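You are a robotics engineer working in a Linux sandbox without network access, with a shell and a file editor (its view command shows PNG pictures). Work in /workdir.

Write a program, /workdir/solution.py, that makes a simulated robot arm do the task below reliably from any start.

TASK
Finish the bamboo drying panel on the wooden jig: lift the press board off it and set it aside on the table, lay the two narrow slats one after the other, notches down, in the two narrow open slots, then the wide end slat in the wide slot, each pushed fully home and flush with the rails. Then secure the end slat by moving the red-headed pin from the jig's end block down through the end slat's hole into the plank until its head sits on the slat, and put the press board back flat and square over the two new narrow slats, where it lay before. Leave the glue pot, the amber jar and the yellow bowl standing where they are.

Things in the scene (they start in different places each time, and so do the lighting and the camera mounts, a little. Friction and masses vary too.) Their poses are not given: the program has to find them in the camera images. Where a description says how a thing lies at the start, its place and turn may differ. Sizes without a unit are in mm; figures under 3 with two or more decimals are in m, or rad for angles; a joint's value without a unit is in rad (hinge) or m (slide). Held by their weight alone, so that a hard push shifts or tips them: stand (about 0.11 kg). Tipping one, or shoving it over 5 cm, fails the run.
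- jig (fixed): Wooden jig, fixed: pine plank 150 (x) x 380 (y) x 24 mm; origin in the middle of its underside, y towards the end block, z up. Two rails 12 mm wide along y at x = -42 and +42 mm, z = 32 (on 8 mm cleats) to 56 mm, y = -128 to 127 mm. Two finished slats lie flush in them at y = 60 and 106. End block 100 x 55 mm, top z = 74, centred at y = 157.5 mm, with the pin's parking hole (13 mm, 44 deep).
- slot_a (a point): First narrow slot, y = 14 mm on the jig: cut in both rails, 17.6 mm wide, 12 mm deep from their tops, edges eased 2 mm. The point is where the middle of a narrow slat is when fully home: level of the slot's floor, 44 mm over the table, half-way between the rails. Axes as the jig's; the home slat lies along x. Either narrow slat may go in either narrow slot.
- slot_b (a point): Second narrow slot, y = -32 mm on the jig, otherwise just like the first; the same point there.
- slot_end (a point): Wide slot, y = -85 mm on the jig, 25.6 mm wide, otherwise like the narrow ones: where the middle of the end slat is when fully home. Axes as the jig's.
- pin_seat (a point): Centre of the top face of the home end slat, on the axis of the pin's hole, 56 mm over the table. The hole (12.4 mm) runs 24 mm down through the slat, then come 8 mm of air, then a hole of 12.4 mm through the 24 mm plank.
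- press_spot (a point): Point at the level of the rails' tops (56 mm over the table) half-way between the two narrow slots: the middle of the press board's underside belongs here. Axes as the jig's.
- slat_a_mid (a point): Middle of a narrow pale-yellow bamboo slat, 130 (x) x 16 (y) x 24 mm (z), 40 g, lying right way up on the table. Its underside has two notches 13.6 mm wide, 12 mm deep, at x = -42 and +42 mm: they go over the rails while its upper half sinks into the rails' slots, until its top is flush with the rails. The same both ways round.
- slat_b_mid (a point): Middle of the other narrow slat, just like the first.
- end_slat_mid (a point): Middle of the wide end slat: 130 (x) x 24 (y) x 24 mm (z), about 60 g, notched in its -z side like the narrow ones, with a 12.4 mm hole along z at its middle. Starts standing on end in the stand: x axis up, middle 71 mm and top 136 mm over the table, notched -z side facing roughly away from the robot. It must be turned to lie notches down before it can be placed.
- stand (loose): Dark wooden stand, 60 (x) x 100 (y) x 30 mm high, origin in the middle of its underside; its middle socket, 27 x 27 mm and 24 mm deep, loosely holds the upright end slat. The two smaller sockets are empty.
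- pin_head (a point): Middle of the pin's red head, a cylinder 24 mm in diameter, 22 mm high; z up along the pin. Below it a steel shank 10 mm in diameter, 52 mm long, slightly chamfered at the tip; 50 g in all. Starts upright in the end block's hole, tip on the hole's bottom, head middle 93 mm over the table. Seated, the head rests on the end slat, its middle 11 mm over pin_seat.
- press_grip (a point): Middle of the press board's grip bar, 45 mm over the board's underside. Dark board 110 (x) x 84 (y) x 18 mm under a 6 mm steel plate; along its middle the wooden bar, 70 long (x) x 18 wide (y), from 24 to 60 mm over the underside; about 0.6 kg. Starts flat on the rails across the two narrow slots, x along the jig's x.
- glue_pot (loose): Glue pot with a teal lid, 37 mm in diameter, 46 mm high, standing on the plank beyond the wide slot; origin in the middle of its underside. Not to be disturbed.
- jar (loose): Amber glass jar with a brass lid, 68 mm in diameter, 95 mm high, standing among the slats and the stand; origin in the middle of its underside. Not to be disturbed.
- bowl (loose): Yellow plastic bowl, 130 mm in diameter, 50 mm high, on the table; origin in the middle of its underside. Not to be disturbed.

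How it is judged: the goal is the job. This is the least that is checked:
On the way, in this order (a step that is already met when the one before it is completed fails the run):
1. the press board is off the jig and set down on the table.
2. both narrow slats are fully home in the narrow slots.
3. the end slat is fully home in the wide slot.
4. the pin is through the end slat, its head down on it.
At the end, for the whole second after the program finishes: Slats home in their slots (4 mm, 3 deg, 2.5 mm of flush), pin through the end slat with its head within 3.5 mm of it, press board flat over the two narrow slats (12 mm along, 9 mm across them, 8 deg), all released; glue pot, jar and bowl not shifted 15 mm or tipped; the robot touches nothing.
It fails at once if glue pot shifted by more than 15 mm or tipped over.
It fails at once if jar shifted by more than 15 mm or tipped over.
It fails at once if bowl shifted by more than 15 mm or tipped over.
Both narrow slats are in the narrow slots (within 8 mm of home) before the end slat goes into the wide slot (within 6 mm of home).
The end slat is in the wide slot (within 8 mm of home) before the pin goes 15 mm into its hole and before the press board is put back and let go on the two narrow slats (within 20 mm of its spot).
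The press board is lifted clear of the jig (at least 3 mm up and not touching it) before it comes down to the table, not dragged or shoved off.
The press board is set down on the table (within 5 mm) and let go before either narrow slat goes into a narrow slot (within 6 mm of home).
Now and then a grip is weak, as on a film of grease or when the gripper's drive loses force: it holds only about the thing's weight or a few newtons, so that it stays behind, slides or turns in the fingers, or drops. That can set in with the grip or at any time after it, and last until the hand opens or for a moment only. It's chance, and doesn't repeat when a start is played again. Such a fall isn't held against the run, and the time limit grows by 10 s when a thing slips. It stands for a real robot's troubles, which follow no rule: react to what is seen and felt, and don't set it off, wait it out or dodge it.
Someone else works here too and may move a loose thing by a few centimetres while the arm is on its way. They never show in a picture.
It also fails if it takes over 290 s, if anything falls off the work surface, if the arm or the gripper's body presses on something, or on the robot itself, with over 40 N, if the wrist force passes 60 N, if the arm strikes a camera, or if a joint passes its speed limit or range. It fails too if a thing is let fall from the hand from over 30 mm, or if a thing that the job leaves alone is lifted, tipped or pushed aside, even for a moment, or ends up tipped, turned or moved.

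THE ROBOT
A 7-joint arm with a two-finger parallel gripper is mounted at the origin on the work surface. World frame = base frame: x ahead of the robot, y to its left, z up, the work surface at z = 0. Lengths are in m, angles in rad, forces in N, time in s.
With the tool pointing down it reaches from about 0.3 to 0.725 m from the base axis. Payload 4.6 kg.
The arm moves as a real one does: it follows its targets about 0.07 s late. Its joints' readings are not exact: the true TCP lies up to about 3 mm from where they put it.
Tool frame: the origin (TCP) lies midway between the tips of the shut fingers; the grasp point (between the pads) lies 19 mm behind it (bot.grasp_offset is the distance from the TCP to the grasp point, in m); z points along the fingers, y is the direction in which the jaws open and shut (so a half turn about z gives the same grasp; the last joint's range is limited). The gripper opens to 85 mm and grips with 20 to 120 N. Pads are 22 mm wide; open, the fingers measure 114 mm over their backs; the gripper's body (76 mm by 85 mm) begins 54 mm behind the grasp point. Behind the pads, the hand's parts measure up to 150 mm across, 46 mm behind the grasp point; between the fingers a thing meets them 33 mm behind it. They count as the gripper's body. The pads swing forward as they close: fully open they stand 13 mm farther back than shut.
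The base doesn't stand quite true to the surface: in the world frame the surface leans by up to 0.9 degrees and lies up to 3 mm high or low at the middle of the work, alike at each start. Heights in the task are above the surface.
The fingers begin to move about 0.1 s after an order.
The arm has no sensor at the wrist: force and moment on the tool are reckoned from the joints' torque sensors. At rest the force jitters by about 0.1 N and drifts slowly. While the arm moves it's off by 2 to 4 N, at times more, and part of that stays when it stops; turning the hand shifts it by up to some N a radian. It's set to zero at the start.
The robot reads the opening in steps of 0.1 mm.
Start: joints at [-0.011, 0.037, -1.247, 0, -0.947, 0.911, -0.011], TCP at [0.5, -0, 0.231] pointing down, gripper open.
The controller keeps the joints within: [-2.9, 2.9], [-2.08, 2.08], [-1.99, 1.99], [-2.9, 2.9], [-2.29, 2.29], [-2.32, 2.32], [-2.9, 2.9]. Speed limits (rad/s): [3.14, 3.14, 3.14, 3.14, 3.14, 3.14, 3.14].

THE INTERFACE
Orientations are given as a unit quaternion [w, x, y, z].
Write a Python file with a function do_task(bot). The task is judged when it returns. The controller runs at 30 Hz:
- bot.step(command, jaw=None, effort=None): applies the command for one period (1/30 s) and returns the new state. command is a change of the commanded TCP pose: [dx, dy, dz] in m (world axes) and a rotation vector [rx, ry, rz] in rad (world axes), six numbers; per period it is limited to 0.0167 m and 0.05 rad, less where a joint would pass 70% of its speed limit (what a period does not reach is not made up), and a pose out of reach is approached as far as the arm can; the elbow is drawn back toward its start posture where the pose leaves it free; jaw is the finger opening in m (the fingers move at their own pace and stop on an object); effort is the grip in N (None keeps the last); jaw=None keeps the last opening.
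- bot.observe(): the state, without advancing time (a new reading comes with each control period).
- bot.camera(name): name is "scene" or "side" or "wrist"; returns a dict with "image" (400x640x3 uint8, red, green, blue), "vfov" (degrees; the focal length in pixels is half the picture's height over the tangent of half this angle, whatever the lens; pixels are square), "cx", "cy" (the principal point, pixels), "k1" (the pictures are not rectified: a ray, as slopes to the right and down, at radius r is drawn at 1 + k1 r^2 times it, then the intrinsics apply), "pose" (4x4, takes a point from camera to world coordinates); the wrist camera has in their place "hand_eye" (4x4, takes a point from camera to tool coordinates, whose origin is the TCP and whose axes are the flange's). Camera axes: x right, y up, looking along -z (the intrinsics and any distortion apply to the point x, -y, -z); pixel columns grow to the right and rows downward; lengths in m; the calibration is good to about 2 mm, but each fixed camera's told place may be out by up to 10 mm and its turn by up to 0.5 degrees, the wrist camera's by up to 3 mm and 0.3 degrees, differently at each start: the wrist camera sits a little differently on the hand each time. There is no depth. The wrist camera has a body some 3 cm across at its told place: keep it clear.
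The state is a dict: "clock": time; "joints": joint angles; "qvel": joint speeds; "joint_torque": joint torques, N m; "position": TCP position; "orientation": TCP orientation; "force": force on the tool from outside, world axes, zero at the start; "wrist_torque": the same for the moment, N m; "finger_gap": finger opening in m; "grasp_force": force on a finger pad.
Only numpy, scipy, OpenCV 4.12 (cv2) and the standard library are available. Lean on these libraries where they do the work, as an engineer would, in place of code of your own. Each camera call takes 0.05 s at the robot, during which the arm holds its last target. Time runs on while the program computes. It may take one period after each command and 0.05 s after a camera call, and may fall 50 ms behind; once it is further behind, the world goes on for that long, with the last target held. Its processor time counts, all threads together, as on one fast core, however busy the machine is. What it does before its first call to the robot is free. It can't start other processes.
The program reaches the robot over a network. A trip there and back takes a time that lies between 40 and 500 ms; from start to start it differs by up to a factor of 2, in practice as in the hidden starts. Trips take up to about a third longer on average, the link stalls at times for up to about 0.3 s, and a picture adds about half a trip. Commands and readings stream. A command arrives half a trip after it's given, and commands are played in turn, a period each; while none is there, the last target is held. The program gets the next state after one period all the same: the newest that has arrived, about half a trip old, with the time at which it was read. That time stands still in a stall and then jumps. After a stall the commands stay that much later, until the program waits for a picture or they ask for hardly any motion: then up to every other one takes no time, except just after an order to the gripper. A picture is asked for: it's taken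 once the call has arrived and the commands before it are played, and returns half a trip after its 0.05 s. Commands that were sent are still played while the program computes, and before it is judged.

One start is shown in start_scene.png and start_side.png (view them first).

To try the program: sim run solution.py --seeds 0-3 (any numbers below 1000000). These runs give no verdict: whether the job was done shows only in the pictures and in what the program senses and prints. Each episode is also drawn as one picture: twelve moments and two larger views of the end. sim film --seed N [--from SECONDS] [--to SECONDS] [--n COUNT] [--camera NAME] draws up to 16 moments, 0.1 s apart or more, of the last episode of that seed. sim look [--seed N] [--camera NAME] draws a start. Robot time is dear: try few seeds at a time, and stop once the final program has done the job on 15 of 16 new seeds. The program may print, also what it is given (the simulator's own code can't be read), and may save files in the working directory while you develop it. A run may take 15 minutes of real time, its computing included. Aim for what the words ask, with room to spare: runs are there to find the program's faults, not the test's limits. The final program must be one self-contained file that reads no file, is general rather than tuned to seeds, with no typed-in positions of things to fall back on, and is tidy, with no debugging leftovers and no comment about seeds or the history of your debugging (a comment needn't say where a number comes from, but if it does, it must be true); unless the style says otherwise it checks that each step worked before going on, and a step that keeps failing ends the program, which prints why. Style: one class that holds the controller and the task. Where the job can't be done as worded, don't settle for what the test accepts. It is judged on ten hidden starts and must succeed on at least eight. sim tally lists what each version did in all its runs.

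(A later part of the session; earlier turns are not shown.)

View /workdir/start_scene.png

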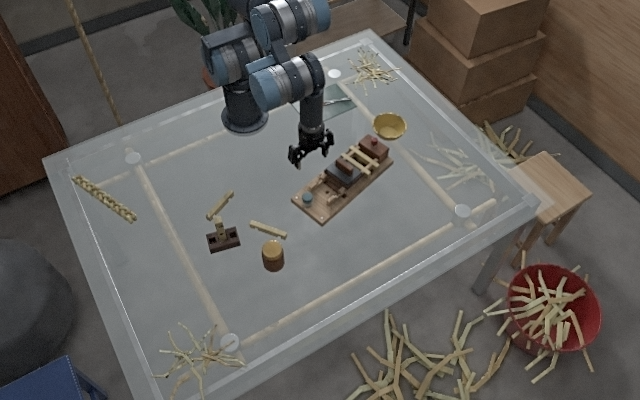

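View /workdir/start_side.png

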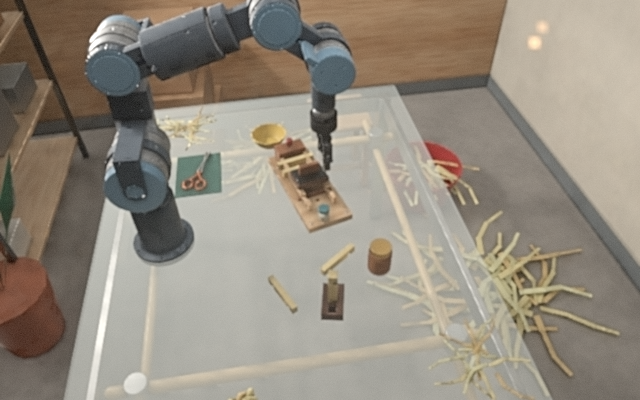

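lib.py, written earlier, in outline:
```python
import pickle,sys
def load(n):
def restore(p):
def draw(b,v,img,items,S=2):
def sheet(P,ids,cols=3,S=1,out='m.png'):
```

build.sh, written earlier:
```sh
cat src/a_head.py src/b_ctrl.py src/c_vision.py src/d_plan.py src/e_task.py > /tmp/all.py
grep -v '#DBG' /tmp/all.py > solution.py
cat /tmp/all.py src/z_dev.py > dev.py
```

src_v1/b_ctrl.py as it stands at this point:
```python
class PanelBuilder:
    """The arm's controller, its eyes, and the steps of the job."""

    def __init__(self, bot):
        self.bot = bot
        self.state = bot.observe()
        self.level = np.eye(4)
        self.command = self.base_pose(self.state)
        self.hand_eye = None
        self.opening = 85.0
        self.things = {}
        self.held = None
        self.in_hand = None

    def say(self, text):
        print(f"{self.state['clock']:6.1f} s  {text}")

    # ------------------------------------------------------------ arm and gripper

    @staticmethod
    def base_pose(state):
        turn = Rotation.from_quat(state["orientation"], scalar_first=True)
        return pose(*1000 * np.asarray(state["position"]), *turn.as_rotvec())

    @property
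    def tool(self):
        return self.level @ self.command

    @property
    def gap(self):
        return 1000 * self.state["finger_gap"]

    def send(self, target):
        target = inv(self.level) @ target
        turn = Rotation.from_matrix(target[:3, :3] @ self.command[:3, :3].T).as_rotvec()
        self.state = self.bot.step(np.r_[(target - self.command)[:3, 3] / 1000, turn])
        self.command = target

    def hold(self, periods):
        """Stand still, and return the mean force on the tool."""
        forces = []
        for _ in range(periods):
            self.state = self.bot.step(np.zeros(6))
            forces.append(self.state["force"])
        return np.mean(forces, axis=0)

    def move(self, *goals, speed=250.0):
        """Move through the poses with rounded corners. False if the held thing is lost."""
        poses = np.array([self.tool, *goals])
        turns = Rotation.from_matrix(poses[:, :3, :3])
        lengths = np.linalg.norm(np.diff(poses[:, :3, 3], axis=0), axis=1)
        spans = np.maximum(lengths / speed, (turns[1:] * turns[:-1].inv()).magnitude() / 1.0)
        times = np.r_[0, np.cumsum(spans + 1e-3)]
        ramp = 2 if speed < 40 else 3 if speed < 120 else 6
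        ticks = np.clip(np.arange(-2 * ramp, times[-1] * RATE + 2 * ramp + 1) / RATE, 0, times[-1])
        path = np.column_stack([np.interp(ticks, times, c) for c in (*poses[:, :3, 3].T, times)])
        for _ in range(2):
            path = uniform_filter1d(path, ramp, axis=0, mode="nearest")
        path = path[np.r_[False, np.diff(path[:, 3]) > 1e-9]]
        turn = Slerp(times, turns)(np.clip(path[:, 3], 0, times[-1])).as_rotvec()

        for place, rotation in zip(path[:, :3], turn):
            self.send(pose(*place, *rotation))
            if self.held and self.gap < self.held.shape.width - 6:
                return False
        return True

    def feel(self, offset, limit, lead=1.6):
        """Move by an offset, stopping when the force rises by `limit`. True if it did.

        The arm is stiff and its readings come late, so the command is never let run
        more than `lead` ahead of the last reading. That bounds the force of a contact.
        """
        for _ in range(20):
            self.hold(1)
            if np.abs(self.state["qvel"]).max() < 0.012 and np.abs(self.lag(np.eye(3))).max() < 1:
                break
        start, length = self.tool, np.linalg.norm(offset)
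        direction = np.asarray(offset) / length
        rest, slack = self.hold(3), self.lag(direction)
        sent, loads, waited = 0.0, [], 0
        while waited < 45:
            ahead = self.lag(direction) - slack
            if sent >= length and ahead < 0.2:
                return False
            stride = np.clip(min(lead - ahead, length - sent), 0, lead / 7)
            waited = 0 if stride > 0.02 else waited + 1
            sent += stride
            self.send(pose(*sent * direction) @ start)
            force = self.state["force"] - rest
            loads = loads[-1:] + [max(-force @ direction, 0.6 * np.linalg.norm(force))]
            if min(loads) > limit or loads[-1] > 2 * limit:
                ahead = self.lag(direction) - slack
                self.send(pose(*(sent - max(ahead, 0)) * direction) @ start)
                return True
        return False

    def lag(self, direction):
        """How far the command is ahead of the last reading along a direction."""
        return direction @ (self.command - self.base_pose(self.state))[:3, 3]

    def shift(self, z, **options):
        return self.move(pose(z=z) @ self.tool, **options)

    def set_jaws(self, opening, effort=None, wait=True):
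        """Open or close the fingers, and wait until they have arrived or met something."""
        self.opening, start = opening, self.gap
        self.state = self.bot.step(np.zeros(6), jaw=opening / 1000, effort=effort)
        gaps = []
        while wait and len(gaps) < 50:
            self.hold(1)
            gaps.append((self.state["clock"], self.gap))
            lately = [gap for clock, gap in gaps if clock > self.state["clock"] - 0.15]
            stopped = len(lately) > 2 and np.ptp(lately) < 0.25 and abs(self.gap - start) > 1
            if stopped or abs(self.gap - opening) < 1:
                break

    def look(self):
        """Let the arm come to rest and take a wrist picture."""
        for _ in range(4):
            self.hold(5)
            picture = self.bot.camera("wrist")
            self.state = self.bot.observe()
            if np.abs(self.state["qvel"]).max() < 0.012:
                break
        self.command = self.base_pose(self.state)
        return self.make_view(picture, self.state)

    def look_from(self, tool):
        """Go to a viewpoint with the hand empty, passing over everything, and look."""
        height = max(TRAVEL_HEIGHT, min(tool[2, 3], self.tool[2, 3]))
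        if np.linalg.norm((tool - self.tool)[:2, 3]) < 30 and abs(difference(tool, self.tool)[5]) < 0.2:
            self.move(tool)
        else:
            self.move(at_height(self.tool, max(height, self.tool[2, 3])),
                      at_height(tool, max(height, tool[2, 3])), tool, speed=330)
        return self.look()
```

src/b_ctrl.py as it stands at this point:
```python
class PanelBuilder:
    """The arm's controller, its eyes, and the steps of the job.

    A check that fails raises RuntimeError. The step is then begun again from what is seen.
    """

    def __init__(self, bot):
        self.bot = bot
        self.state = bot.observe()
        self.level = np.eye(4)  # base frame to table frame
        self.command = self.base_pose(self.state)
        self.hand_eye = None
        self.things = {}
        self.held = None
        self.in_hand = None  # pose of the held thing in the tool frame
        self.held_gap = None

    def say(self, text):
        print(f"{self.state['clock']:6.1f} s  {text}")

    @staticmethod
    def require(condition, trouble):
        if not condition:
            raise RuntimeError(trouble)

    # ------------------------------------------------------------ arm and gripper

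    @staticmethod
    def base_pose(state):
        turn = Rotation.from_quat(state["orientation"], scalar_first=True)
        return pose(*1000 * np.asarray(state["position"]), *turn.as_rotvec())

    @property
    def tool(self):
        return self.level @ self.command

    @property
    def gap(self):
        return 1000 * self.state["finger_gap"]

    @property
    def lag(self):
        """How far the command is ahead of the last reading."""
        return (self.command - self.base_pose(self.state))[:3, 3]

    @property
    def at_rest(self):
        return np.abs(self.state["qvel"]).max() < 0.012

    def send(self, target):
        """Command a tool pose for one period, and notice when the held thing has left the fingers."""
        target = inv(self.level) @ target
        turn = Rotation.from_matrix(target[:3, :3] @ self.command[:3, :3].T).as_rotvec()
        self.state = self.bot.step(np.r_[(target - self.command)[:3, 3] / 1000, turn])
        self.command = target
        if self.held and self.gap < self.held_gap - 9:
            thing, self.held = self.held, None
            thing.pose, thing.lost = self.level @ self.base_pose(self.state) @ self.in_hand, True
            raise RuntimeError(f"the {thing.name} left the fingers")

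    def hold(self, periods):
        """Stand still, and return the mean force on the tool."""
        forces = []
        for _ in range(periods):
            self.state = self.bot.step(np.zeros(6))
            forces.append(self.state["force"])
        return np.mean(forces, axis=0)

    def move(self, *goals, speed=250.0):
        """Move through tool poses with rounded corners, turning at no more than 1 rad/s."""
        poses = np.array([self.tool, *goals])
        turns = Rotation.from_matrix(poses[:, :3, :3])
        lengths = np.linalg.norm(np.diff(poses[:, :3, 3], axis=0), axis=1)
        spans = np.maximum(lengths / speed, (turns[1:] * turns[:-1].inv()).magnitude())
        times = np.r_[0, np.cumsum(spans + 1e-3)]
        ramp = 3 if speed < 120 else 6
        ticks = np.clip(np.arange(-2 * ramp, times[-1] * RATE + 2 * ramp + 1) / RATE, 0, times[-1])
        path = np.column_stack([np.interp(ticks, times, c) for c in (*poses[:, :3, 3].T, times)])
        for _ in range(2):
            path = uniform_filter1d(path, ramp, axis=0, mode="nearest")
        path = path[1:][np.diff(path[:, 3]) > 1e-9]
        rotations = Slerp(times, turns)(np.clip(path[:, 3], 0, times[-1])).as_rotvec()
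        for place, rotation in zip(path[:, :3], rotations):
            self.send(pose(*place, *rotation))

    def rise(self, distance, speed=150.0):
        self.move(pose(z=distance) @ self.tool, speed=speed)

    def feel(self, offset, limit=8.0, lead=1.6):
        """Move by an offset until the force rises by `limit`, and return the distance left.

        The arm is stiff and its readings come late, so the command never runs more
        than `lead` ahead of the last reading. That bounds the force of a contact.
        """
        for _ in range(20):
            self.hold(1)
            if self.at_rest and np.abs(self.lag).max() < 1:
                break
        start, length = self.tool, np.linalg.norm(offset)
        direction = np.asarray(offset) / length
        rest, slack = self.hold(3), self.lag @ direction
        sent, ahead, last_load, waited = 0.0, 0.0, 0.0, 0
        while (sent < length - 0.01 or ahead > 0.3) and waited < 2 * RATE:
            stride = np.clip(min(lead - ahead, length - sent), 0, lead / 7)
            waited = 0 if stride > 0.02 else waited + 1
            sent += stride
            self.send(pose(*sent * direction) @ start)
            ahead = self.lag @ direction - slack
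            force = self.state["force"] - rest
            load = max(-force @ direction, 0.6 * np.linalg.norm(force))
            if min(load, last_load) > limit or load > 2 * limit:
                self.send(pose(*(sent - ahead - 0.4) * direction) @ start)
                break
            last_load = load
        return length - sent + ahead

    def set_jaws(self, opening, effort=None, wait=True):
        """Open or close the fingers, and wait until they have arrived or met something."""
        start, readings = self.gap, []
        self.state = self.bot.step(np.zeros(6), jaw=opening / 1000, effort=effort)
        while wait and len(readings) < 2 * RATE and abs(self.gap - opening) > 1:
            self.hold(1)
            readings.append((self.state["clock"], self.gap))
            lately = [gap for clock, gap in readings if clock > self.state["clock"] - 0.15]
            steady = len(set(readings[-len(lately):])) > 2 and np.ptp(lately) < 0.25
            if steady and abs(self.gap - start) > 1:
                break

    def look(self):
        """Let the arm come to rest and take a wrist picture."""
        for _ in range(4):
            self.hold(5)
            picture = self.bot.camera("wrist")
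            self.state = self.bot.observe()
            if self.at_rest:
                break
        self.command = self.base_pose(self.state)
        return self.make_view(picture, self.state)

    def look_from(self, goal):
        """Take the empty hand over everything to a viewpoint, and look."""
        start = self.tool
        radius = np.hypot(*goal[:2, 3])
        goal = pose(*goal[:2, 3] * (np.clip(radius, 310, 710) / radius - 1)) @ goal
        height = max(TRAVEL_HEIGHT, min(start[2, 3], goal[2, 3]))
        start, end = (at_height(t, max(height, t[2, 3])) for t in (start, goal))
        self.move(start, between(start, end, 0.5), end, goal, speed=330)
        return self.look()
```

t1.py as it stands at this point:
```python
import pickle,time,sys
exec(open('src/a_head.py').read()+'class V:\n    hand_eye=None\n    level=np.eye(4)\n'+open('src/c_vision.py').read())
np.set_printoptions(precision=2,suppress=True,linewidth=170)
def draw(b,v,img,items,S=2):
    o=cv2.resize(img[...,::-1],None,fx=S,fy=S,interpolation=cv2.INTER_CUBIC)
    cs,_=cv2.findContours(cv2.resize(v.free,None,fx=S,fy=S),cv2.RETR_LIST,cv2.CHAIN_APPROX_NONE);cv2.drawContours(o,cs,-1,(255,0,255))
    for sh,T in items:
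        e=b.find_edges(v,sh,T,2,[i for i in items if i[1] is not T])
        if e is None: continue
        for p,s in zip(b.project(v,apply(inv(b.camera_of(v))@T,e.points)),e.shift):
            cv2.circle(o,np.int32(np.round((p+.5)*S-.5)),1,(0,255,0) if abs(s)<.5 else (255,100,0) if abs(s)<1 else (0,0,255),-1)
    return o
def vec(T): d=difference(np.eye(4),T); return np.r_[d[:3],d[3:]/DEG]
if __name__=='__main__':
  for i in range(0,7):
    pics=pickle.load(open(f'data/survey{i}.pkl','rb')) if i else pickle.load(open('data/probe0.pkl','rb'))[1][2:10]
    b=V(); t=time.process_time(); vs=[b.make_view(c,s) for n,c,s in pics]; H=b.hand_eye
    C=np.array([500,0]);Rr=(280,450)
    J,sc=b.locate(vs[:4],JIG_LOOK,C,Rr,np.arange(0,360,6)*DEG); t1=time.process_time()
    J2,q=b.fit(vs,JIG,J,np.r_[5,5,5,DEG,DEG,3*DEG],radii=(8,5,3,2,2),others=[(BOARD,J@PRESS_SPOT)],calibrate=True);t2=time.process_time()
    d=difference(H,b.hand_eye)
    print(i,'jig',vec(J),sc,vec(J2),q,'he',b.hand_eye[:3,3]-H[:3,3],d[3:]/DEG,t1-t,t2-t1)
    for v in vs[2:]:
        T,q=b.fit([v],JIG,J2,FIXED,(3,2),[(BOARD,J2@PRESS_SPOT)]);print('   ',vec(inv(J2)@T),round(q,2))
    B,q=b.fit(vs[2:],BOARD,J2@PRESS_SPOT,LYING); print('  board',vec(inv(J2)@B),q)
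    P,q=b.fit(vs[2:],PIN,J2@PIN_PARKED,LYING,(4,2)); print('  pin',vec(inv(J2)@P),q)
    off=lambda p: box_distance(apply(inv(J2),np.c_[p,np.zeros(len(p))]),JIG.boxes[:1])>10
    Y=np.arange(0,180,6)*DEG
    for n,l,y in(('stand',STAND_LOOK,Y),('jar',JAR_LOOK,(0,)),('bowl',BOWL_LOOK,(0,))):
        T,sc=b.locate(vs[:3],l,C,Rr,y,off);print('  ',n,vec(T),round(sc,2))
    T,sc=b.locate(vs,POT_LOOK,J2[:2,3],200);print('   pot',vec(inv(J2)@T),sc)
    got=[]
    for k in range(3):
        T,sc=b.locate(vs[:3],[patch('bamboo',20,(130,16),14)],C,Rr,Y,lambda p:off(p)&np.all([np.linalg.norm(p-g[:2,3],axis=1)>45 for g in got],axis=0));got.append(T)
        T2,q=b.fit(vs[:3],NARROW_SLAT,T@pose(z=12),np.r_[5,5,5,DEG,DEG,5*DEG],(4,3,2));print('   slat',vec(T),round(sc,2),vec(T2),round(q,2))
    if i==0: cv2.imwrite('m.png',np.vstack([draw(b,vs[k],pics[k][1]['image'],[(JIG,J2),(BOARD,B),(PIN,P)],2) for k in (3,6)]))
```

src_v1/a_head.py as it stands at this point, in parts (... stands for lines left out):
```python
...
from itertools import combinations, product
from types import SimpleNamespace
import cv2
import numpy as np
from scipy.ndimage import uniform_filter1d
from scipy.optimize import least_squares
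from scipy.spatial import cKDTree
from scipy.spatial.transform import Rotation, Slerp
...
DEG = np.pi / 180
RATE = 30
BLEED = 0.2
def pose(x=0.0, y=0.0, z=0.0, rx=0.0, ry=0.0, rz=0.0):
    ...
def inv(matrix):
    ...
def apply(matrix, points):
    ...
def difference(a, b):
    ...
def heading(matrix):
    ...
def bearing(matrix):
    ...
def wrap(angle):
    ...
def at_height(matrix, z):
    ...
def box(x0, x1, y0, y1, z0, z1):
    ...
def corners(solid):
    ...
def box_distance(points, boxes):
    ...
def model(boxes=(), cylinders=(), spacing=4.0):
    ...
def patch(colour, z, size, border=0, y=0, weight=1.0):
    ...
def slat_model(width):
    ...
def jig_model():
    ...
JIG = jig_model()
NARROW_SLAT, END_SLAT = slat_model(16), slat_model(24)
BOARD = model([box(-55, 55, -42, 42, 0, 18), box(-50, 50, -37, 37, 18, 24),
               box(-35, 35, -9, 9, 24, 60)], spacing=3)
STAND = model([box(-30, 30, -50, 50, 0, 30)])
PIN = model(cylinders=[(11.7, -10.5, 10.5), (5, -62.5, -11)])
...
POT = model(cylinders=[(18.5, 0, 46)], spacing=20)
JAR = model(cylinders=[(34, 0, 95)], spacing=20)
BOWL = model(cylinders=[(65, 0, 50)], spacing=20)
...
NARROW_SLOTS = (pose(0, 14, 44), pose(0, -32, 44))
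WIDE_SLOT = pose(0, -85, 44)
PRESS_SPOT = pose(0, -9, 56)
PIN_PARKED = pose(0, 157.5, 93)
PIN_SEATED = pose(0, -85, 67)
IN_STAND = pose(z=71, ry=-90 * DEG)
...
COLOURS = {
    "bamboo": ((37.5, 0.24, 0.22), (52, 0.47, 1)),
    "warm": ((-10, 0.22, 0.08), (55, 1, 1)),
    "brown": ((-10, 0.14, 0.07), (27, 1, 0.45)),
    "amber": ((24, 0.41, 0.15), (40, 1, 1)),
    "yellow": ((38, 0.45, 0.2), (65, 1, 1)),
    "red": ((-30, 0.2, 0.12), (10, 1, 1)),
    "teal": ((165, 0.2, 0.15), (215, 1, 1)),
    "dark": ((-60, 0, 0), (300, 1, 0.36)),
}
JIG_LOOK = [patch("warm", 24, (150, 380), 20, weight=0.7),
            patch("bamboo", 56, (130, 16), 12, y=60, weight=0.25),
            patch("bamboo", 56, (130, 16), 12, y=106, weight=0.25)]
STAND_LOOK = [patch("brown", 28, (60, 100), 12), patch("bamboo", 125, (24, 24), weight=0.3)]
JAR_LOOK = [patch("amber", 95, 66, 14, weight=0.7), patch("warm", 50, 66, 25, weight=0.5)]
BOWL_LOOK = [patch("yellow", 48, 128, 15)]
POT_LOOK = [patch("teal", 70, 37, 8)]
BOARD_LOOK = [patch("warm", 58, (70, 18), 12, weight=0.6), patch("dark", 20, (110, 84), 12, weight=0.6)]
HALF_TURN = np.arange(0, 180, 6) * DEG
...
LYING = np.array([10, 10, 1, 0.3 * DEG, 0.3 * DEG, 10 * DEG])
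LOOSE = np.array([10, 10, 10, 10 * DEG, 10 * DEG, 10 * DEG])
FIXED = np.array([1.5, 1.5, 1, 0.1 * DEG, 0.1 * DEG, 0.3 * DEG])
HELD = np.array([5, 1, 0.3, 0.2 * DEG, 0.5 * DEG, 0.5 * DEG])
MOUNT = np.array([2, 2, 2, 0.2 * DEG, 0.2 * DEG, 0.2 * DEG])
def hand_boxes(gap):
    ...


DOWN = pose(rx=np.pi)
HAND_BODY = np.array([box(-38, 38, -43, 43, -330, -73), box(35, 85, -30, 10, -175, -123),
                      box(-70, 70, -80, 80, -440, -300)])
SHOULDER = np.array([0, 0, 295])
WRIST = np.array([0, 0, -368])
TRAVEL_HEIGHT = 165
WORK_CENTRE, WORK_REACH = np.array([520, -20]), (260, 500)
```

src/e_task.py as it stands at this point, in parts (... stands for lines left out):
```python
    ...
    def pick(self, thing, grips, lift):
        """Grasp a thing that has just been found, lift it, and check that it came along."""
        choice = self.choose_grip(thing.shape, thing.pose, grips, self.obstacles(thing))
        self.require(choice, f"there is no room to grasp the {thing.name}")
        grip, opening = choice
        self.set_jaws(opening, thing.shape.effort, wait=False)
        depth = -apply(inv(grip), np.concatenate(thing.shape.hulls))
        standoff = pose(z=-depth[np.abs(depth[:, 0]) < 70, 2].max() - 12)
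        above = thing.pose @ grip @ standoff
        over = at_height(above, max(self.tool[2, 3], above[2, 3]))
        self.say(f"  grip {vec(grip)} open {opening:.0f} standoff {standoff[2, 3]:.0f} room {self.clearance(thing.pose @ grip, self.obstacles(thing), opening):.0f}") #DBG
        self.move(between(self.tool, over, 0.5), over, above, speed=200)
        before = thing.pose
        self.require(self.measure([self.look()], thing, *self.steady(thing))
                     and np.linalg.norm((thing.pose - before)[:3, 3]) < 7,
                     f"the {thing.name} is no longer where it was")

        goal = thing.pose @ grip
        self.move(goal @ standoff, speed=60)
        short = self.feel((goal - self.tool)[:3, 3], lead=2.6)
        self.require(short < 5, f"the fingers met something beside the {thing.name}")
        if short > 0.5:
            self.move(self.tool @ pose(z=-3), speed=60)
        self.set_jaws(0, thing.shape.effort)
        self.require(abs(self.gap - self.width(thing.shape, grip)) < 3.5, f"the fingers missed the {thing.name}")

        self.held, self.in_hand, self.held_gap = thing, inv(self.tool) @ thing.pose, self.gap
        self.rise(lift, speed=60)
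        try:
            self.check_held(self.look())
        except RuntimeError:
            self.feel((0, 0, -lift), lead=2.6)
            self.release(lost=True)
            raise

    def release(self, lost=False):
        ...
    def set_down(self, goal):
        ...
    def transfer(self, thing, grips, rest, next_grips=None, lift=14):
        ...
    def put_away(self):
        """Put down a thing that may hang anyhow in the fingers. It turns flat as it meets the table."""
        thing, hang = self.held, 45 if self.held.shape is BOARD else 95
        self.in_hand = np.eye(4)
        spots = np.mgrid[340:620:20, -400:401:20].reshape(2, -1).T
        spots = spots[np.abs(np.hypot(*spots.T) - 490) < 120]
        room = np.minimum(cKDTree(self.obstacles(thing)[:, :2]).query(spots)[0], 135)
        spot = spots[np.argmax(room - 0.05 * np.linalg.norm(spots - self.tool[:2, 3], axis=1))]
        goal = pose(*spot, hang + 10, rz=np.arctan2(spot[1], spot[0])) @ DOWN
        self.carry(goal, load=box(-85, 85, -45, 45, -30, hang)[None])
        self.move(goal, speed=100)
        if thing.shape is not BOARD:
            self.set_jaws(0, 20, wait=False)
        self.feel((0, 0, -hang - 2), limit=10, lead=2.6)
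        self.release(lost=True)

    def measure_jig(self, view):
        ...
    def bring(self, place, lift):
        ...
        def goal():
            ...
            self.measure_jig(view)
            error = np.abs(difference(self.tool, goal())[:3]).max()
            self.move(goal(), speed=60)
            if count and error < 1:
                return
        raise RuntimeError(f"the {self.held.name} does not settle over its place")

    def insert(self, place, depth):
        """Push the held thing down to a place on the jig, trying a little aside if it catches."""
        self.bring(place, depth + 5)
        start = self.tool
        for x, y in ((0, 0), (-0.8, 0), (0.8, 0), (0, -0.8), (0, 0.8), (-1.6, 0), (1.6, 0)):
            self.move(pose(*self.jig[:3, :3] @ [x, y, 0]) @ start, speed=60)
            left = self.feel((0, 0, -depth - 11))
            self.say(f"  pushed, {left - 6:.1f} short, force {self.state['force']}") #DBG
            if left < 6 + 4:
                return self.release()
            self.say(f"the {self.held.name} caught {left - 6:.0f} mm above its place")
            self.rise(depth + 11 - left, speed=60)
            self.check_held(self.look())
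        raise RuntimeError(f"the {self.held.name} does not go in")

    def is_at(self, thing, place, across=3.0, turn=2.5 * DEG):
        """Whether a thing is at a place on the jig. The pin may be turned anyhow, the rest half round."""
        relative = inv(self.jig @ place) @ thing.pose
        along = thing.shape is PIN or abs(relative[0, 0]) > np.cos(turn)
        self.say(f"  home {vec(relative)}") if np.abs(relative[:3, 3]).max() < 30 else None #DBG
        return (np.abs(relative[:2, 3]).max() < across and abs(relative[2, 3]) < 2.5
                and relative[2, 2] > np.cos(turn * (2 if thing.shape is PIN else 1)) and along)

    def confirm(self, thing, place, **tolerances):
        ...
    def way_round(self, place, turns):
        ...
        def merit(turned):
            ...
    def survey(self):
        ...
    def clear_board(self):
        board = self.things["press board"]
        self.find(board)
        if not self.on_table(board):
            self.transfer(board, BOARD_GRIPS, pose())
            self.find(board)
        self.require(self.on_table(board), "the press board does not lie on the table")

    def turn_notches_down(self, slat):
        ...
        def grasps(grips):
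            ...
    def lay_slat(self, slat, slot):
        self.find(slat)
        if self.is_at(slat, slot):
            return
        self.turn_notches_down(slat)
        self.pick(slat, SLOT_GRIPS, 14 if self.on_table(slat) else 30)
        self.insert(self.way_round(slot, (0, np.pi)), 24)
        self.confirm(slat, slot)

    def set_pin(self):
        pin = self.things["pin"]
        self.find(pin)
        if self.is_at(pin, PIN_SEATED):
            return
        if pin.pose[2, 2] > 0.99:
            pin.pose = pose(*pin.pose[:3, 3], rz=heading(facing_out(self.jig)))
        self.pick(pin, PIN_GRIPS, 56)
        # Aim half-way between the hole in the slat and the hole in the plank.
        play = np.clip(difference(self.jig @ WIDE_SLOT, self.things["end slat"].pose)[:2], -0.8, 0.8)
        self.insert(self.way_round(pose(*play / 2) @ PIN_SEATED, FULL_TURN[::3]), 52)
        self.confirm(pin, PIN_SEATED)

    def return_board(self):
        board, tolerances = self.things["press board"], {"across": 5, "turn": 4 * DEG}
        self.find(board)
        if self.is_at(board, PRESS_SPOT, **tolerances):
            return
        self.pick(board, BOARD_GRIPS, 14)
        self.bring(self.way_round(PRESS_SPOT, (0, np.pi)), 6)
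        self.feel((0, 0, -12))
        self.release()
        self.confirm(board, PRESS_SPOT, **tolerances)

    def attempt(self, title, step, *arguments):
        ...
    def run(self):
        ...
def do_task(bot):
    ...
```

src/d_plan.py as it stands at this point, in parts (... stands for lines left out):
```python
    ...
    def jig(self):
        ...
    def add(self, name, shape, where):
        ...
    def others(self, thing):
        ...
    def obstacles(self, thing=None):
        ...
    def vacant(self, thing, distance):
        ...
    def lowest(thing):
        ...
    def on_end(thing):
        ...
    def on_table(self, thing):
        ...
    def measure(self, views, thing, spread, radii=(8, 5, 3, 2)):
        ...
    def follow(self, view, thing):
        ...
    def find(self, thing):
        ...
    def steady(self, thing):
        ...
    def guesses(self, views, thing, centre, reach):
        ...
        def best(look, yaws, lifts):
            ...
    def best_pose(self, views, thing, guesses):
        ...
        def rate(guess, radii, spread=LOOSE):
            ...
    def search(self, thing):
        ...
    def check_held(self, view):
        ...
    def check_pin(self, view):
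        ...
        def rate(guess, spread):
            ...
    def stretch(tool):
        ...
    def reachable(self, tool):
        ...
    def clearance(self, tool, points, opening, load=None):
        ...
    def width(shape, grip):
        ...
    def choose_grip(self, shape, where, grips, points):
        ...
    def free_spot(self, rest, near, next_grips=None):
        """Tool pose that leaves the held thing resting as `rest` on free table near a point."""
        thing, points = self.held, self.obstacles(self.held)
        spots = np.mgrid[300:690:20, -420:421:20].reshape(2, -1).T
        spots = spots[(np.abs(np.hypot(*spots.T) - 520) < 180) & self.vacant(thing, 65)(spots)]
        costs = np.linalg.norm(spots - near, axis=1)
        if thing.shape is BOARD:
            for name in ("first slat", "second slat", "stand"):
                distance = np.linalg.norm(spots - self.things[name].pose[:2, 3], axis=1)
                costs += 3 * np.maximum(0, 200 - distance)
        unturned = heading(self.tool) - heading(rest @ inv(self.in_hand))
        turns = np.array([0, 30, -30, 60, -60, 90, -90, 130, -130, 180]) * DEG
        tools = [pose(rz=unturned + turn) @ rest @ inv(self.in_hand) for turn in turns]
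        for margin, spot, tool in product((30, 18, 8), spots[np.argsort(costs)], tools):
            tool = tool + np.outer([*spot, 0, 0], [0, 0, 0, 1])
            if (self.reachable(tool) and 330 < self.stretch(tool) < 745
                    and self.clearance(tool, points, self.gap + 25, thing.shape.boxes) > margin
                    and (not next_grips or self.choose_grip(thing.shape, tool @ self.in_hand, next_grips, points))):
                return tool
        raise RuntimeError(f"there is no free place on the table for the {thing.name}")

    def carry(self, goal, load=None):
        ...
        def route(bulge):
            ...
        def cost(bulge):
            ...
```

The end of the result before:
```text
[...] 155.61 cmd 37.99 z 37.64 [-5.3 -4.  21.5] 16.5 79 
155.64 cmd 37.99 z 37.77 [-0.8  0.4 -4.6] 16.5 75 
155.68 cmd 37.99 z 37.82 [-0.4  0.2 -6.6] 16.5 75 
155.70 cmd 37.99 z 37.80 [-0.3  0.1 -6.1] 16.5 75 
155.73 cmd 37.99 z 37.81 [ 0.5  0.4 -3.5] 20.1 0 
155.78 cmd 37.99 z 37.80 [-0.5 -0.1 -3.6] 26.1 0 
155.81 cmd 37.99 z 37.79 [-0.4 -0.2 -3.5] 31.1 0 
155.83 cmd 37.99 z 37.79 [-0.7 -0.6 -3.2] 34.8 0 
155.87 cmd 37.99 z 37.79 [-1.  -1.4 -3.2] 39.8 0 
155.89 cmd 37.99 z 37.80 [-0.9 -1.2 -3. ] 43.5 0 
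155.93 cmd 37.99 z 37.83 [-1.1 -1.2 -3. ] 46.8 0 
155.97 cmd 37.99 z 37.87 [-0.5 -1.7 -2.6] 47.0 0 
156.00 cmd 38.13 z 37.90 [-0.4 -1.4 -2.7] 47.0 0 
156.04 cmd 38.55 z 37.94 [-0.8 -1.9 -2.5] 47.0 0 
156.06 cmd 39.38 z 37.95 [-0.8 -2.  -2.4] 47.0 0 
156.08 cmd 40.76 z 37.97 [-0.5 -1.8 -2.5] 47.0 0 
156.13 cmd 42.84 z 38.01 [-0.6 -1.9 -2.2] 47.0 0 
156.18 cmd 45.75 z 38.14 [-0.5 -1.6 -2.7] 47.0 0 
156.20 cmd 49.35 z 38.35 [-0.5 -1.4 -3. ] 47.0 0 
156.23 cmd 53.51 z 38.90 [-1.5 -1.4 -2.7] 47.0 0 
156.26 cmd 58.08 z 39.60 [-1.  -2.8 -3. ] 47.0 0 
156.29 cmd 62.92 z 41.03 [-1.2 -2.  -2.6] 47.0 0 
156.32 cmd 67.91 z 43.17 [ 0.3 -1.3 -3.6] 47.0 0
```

```bash
cd /workdir; python3 lib.py d412 t 151.5 154.3 | awk 'NR%3==0'; python3 lib.py d412 2 45 46 51 50; python3 - <<'E'
from lib import *
# contact stiffness against radius
for n in '2c04 d412 320f 0045 3404 9e37 2fc4'.split():
    L,P=load(n);o=[]
    F=np.array([r['force'][2] for r,_,_ in L]);Z=np.array([r['position'][2]*1e3 for r,_,_ in L]);C=np.array([c[2,3] for _,c,_ in L])
    i=20
    while i<len(F)-30:
        if F[i]>13:
            j=i+np.argmax(F[i:i+20]);o.append((int(np.hypot(*L[j][0]['position'][:2])*1e3),round((F[j]-np.median(F[i-25:i-10]))/(Z[j]-C[j-15:j].min()))));i+=90
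        i+=1
    print(n,o)
E
```

View /workdir/m.png

```text
151.58 cmd 39.07 z 41.20 [-0.6 -1.2 -1.3] 44.0 0 
151.69 cmd 38.18 z 40.12 [-1.9 -1.1 -2. ] 44.0 0 
151.80 cmd 37.13 z 39.25 [-1.3 -0.2 -0.9] 44.0 0 
151.91 cmd 36.33 z 38.28 [-1.7  0.1 -2.4] 44.0 0 
152.01 cmd 35.38 z 37.23 [-0.7 -0.  -1.3] 44.0 0 
152.08 cmd 34.31 z 36.60 [-0.4  0.4 -0.9] 44.0 0 
152.20 cmd 33.95 z 35.57 [-1.7  0.4 -2.4] 44.0 0 
152.30 cmd 33.21 z 34.60 [-1.3  0.7 -3. ] 44.0 0 
152.40 cmd 32.10 z 34.02 [-0.3 -0.3 -2.6] 44.0 0 
152.48 cmd 31.50 z 33.50 [-1.   0.4 -1.9] 44.0 0 
152.60 cmd 31.50 z 32.18 [-2.  -2.1 -2.4] 44.0 0 
152.70 cmd 31.50 z 31.46 [-1.5 -1.  -2.7] 44.0 0 
152.80 cmd 31.50 z 31.45 [-1.2 -0.7 -2.5] 44.0 0 
152.91 cmd 31.50 z 31.45 [-1.4 -0.6 -2.7] 41.6 0 
153.01 cmd 31.50 z 31.45 [-1.5 -0.8 -2.2] 27.0 0 
153.08 cmd 31.50 z 31.64 [-10.3  -0.7  23.3] 17.0 68 
153.19 cmd 31.50 z 31.66 [-0.8  0.6 11.1] 17.0 68 
153.31 cmd 31.73 z 31.66 [-0.7  0.5 11. ] 17.0 68 
153.41 cmd 35.49 z 31.64 [0.1 0.8 0.8] 17.0 69 
153.49 cmd 41.46 z 31.67 [-1.7  1.  -4. ] 17.1 59 
153.58 cmd 45.26 z 34.40 [-0.2  0.8 -5. ] 17.3 45 
153.68 cmd 45.50 z 40.09 [-1.8 -1.5 -8. ] 16.5 74 
153.80 cmd 45.50 z 45.05 [-3.2 -1.7 -9.4] 16.5 74 
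154.18 cmd 45.29 z 45.34 [-2.6 -1.  -9.9] 16.5 74 
154.28 cmd 44.92 z 45.39 [-2.5 -1.2 -9.8] 16.5 74 
2c04 [(646, 167), (488, 13), (645, 12), (653, 13), (549, 10), (545, 998), (667, 12), (667, 16), (488, 167)]
d412 [(500, 95), (369, 25), (512, 18), (497, 16), (569, 9), (487, 17), (488, 19), (368, 194), (505, 23)]
320f [(522, 11), (680, 15), (498, 357), (677, 9), (479, 11), (676, 14), (678, 13), (521, 76)]
0045 [(508, 82), (519, 17), (499, 18), (653, 7), (481, 21), (481, 19)]
3404 [(572, 15), (572, 13), (507, 20), (530, 18), (531, 13), (574, 12)]
9e37 [(449, 19), (603, 17), (592, 14), (411, 23), (583, 17), (585, 10), (449, 231), (598, 17)]
2fc4 [(428, 19), (467, 177), (585, 14), (572, 17), (479, 16), (460, 58), (561, 16), (562, 12)]
```

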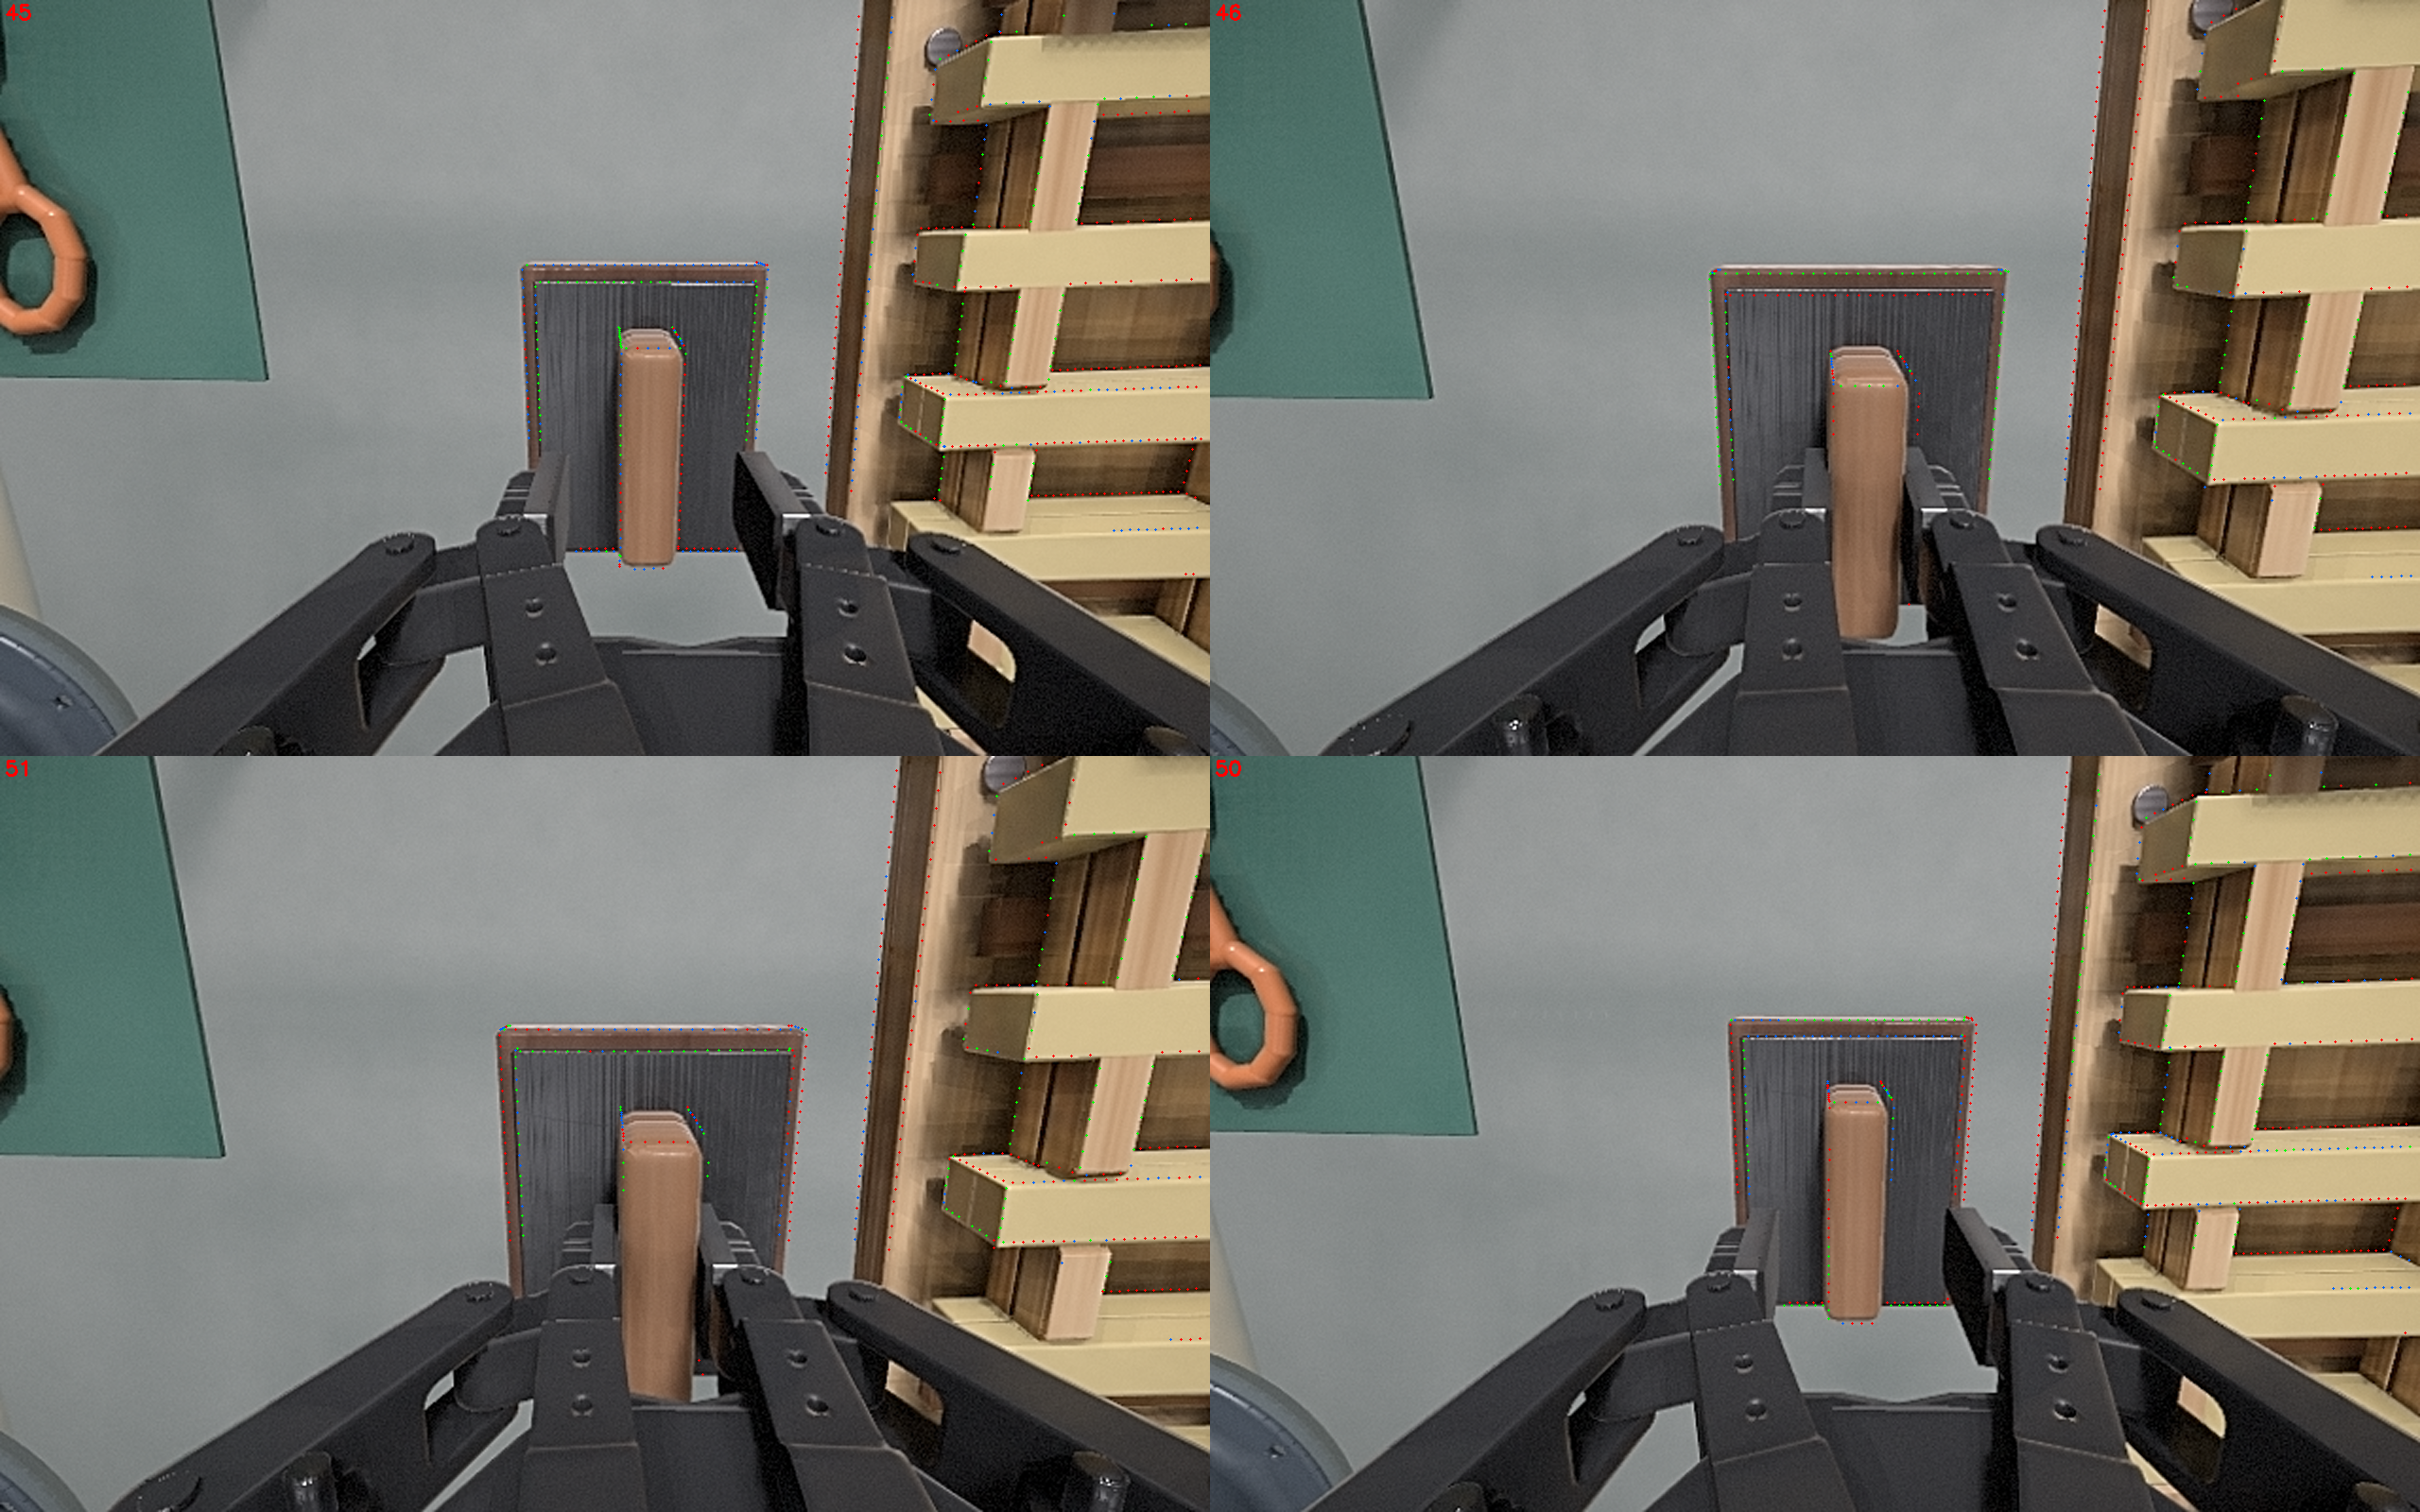

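```bash
cd /workdir; python3 - <<'E'
s=open('src/b_ctrl.py').read()
i=s.index("    def feel(");j=s.index("        for _ in range(20):")
s=s[:i]+'''    def feel(self, offset, marks=None, limit=8.0):
        """Move by an offset until the force rises by `limit`, and return the distance left.

        The arm is stiff and its readings come late. So where a contact is possible, the
        command runs only a little ahead of the last reading, which bounds the force.
        That is around the distances in `marks`, or else all the way.
        """
'''+s[j:]
s=s.replace('''        sent, ahead, last_load, waited = 0.0, 0.0, 0.0, 0
''','''        lead = CONTACT_FORCE * np.hypot(*start[:2, 3]) / STIFFNESS_TIMES_RADIUS
        zones = [(0, np.inf)] if marks is None else [(mark - 3.5, mark + 4) for mark in marks]
        sent, ahead, last_load, waited = 0.0, 0.0, 0.0, 0
''')
s=s.replace('''            stride = np.clip(min(lead - ahead, length - sent), 0, lead / 7)
''','''            reached = sent - ahead
            safe = min((max(near, reached) for near, far in zones if far > reached), default=length)
            stride = np.clip(min(safe + lead, length) - sent, 0, np.clip((safe - sent) / 2, lead / 6, 1.6))
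''')
open('src/b_ctrl.py','w').write(s)
s=open('src/a_head.py').read()
s=s.replace("TRAVEL_HEIGHT = 165\n","TRAVEL_HEIGHT = 165\nSTIFFNESS_TIMES_RADIUS = 9000  # the arm yields 1 mm to about 18 N at 500 mm from its base\nCONTACT_FORCE = 30\n")
s=s.replace("effort=70","effort=50")
open('src/a_head.py','w').write(s)
s=open('src/e_task.py').read()
s=s.replace('''        short = self.feel((goal - self.tool)[:3, 3], lead=2.6)
''','''        # The fingertips could land on the thing, or at the end on what it rests on.
        marks = [13] if thing.shape is BOARD or self.on_end(thing) else [13, -standoff[2, 3]]
        short = self.feel((goal - self.tool)[:3, 3], marks)
''')
s=s.replace("self.feel((0, 0, -lift), lead=2.6)","self.feel((0, 0, -lift))").replace("limit=10, lead=2.6)","limit=10)")
s=s.replace('''    def insert(self, place, depth):
        """Push the held thing down to a place on the jig, trying a little aside if it catches."""
        self.bring(place, depth + 5)
        start = self.tool
''','''    def insert(self, place, depth, ledge):
        """Push the held thing `depth` into its place on the jig, and let go.

        It may catch at the mouth or `ledge` deeper. It is then tried a little aside.
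        """
        self.bring(place, depth + 5)
        start, stroke = self.tool, depth + 11
''')
s=s.replace('''            left = self.feel((0, 0, -depth - 11))
            self.say(f"  pushed, {left - 6:.1f} short, force {self.state['force']}") #DBG
            if left < 6 + 4:
                return self.release()
            self.say(f"the {self.held.name} caught {left - 6:.0f} mm above its place")
            self.rise(depth + 11 - left, speed=60)
''','''            gone = stroke - self.feel((0, 0, -stroke), 5 + np.array([0, ledge, depth, depth + 5]))
            short = depth + 5 - gone
            self.say(f"  pushed, {short:.1f} short, force {self.state['force']}") #DBG
            if short < 4:
                return self.release()
            self.say(f"the {self.held.name} caught {short:.0f} mm above its place")
            self.rise(gone, speed=60)
''')
s=s.replace("(0, np.pi)), 24)","(0, np.pi)), depth=24, ledge=12)").replace("FULL_TURN[::3]), 52)","FULL_TURN[::3]), depth=52, ledge=32)")
s=s.replace("abs(relative[2, 3]) < 2.5","-5 < relative[2, 3] < 2.5")
s=s.replace('''        self.turn_notches_down(slat)
''','''        self.turn_notches_down(slat)
        slat.pose = facing_out(slat.pose)
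''')
s=s.replace('''        self.pick(board, BOARD_GRIPS, 14)''','''        board.pose = facing_out(board.pose)
        self.pick(board, BOARD_GRIPS, 14)''')
s=s.replace('''            self.transfer(board, BOARD_GRIPS, pose())''','''            board.pose = facing_out(board.pose)
            self.transfer(board, BOARD_GRIPS, pose())''')
open('src/e_task.py','w').write(s)
s=open('src/d_plan.py').read()
s=s.replace('''        for margin, spot, tool in product((30, 18, 8), spots[np.argsort(costs)], tools):
            tool = tool + np.outer([*spot, 0, 0], [0, 0, 0, 1])
''','''        costs = costs[:, None] + 2.5 * np.abs(turns) / DEG
        order = np.column_stack(np.unravel_index(np.argsort(costs, axis=None), costs.shape))
        for margin, (i, j) in product((30, 18, 8), order):
            tool = tools[j].copy()
            tool[:2, 3] += spots[i]
''')
open('src/d_plan.py','w').write(s)
E
cat >> src/z_dev.py <<'E'

FAULT = None
if FAULT:
    _carry = PanelBuilder.carry
    def carry(self, goal, load=None):
        key = self.held.name
        f = FAULT.get(key)
        if f and f[0] > 0: f[0] -= 1; f = None
        if not f: return _carry(self, goal, load)
        del FAULT[key]
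        send, start = self.send, self.tool
        def spy(target):
            total = np.linalg.norm((goal - start)[:2, 3])
            if np.linalg.norm((goal - target)[:2, 3]) < (1 - f[1]) * total and not hasattr(spy, 'n'):
                spy.n = 0; self.say('INJECT drop'); self.state = self.bot.step(np.zeros(6), jaw=(self.gap + 5) / 1000)
            if hasattr(spy, 'n'):
                spy.n += 1
                if spy.n == 6: self.state = self.bot.step(np.zeros(6), jaw=0); self.send = send
            send(target)
        self.send = spy
        _carry(self, goal, load)
    PanelBuilder.carry = carry
E
sh build.sh; sed "s/^FAULT = None/FAULT = {'first slat':[0,.4],'pin':[0,.5]}/" dev.py > f1.py; sim run f1.py --seeds 8
```

```text
seed 8: ran (200.94 s, 5.76 s of it while the program computed)
  peaks (forces smoothed over 0.04 s; joint_speed as a share of its limit): {'wrist_N': 31.95, 'joint_speed': 0.7}; upsets: ['slat_a was moved 16 mm at 48.4 s']
  printed:
    data/run_7aea
     26.6 #9 set the press board aside: the press board has slipped in the fingers
     27.1 #9 searching for the press board
     57.7 #19 INJECT drop
     58.4 #19 lay the first slat: the first slat left the fingers
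     59.2 #19 searching for the first slat
    187.1 #57 INJECT drop
    187.8 #57 set the pin: the pin left the fingers
    188.6 #57 searching for the pin
    192.3 #60 set the pin: there is no room to grasp the pin
    196.3 #61 set the pin: there is no room to grasp the pin
    198.0 #62 set the pin: there is no room to grasp the pin
    199.6 #63 set the pin: there is no room to grasp the pin
    199.6 #63 Traceback (most recent call last):
      File "/workdir/f1.py", line 1211, in do_task
        try: b.run()
             ~~~~~^^
      File "/workdir/f1.py", line 1180, in run
        self.attempt("set the pin", self.set_pin)
        ~~~~~~~~~~~~^^^^^^^^^^^^^^^^^^^^^^^^^^^^^
      File "/workdir/f1.py", line 1173, in attempt
        raise RuntimeError(f"could not {title} in {TRIES} tries, because {trouble}")
    RuntimeError: could not set the pin in 5 tries, because there is no room to grasp the pin
seed 8 drawn, picture: /workdir/pics/film_21_8.png
1 run
```

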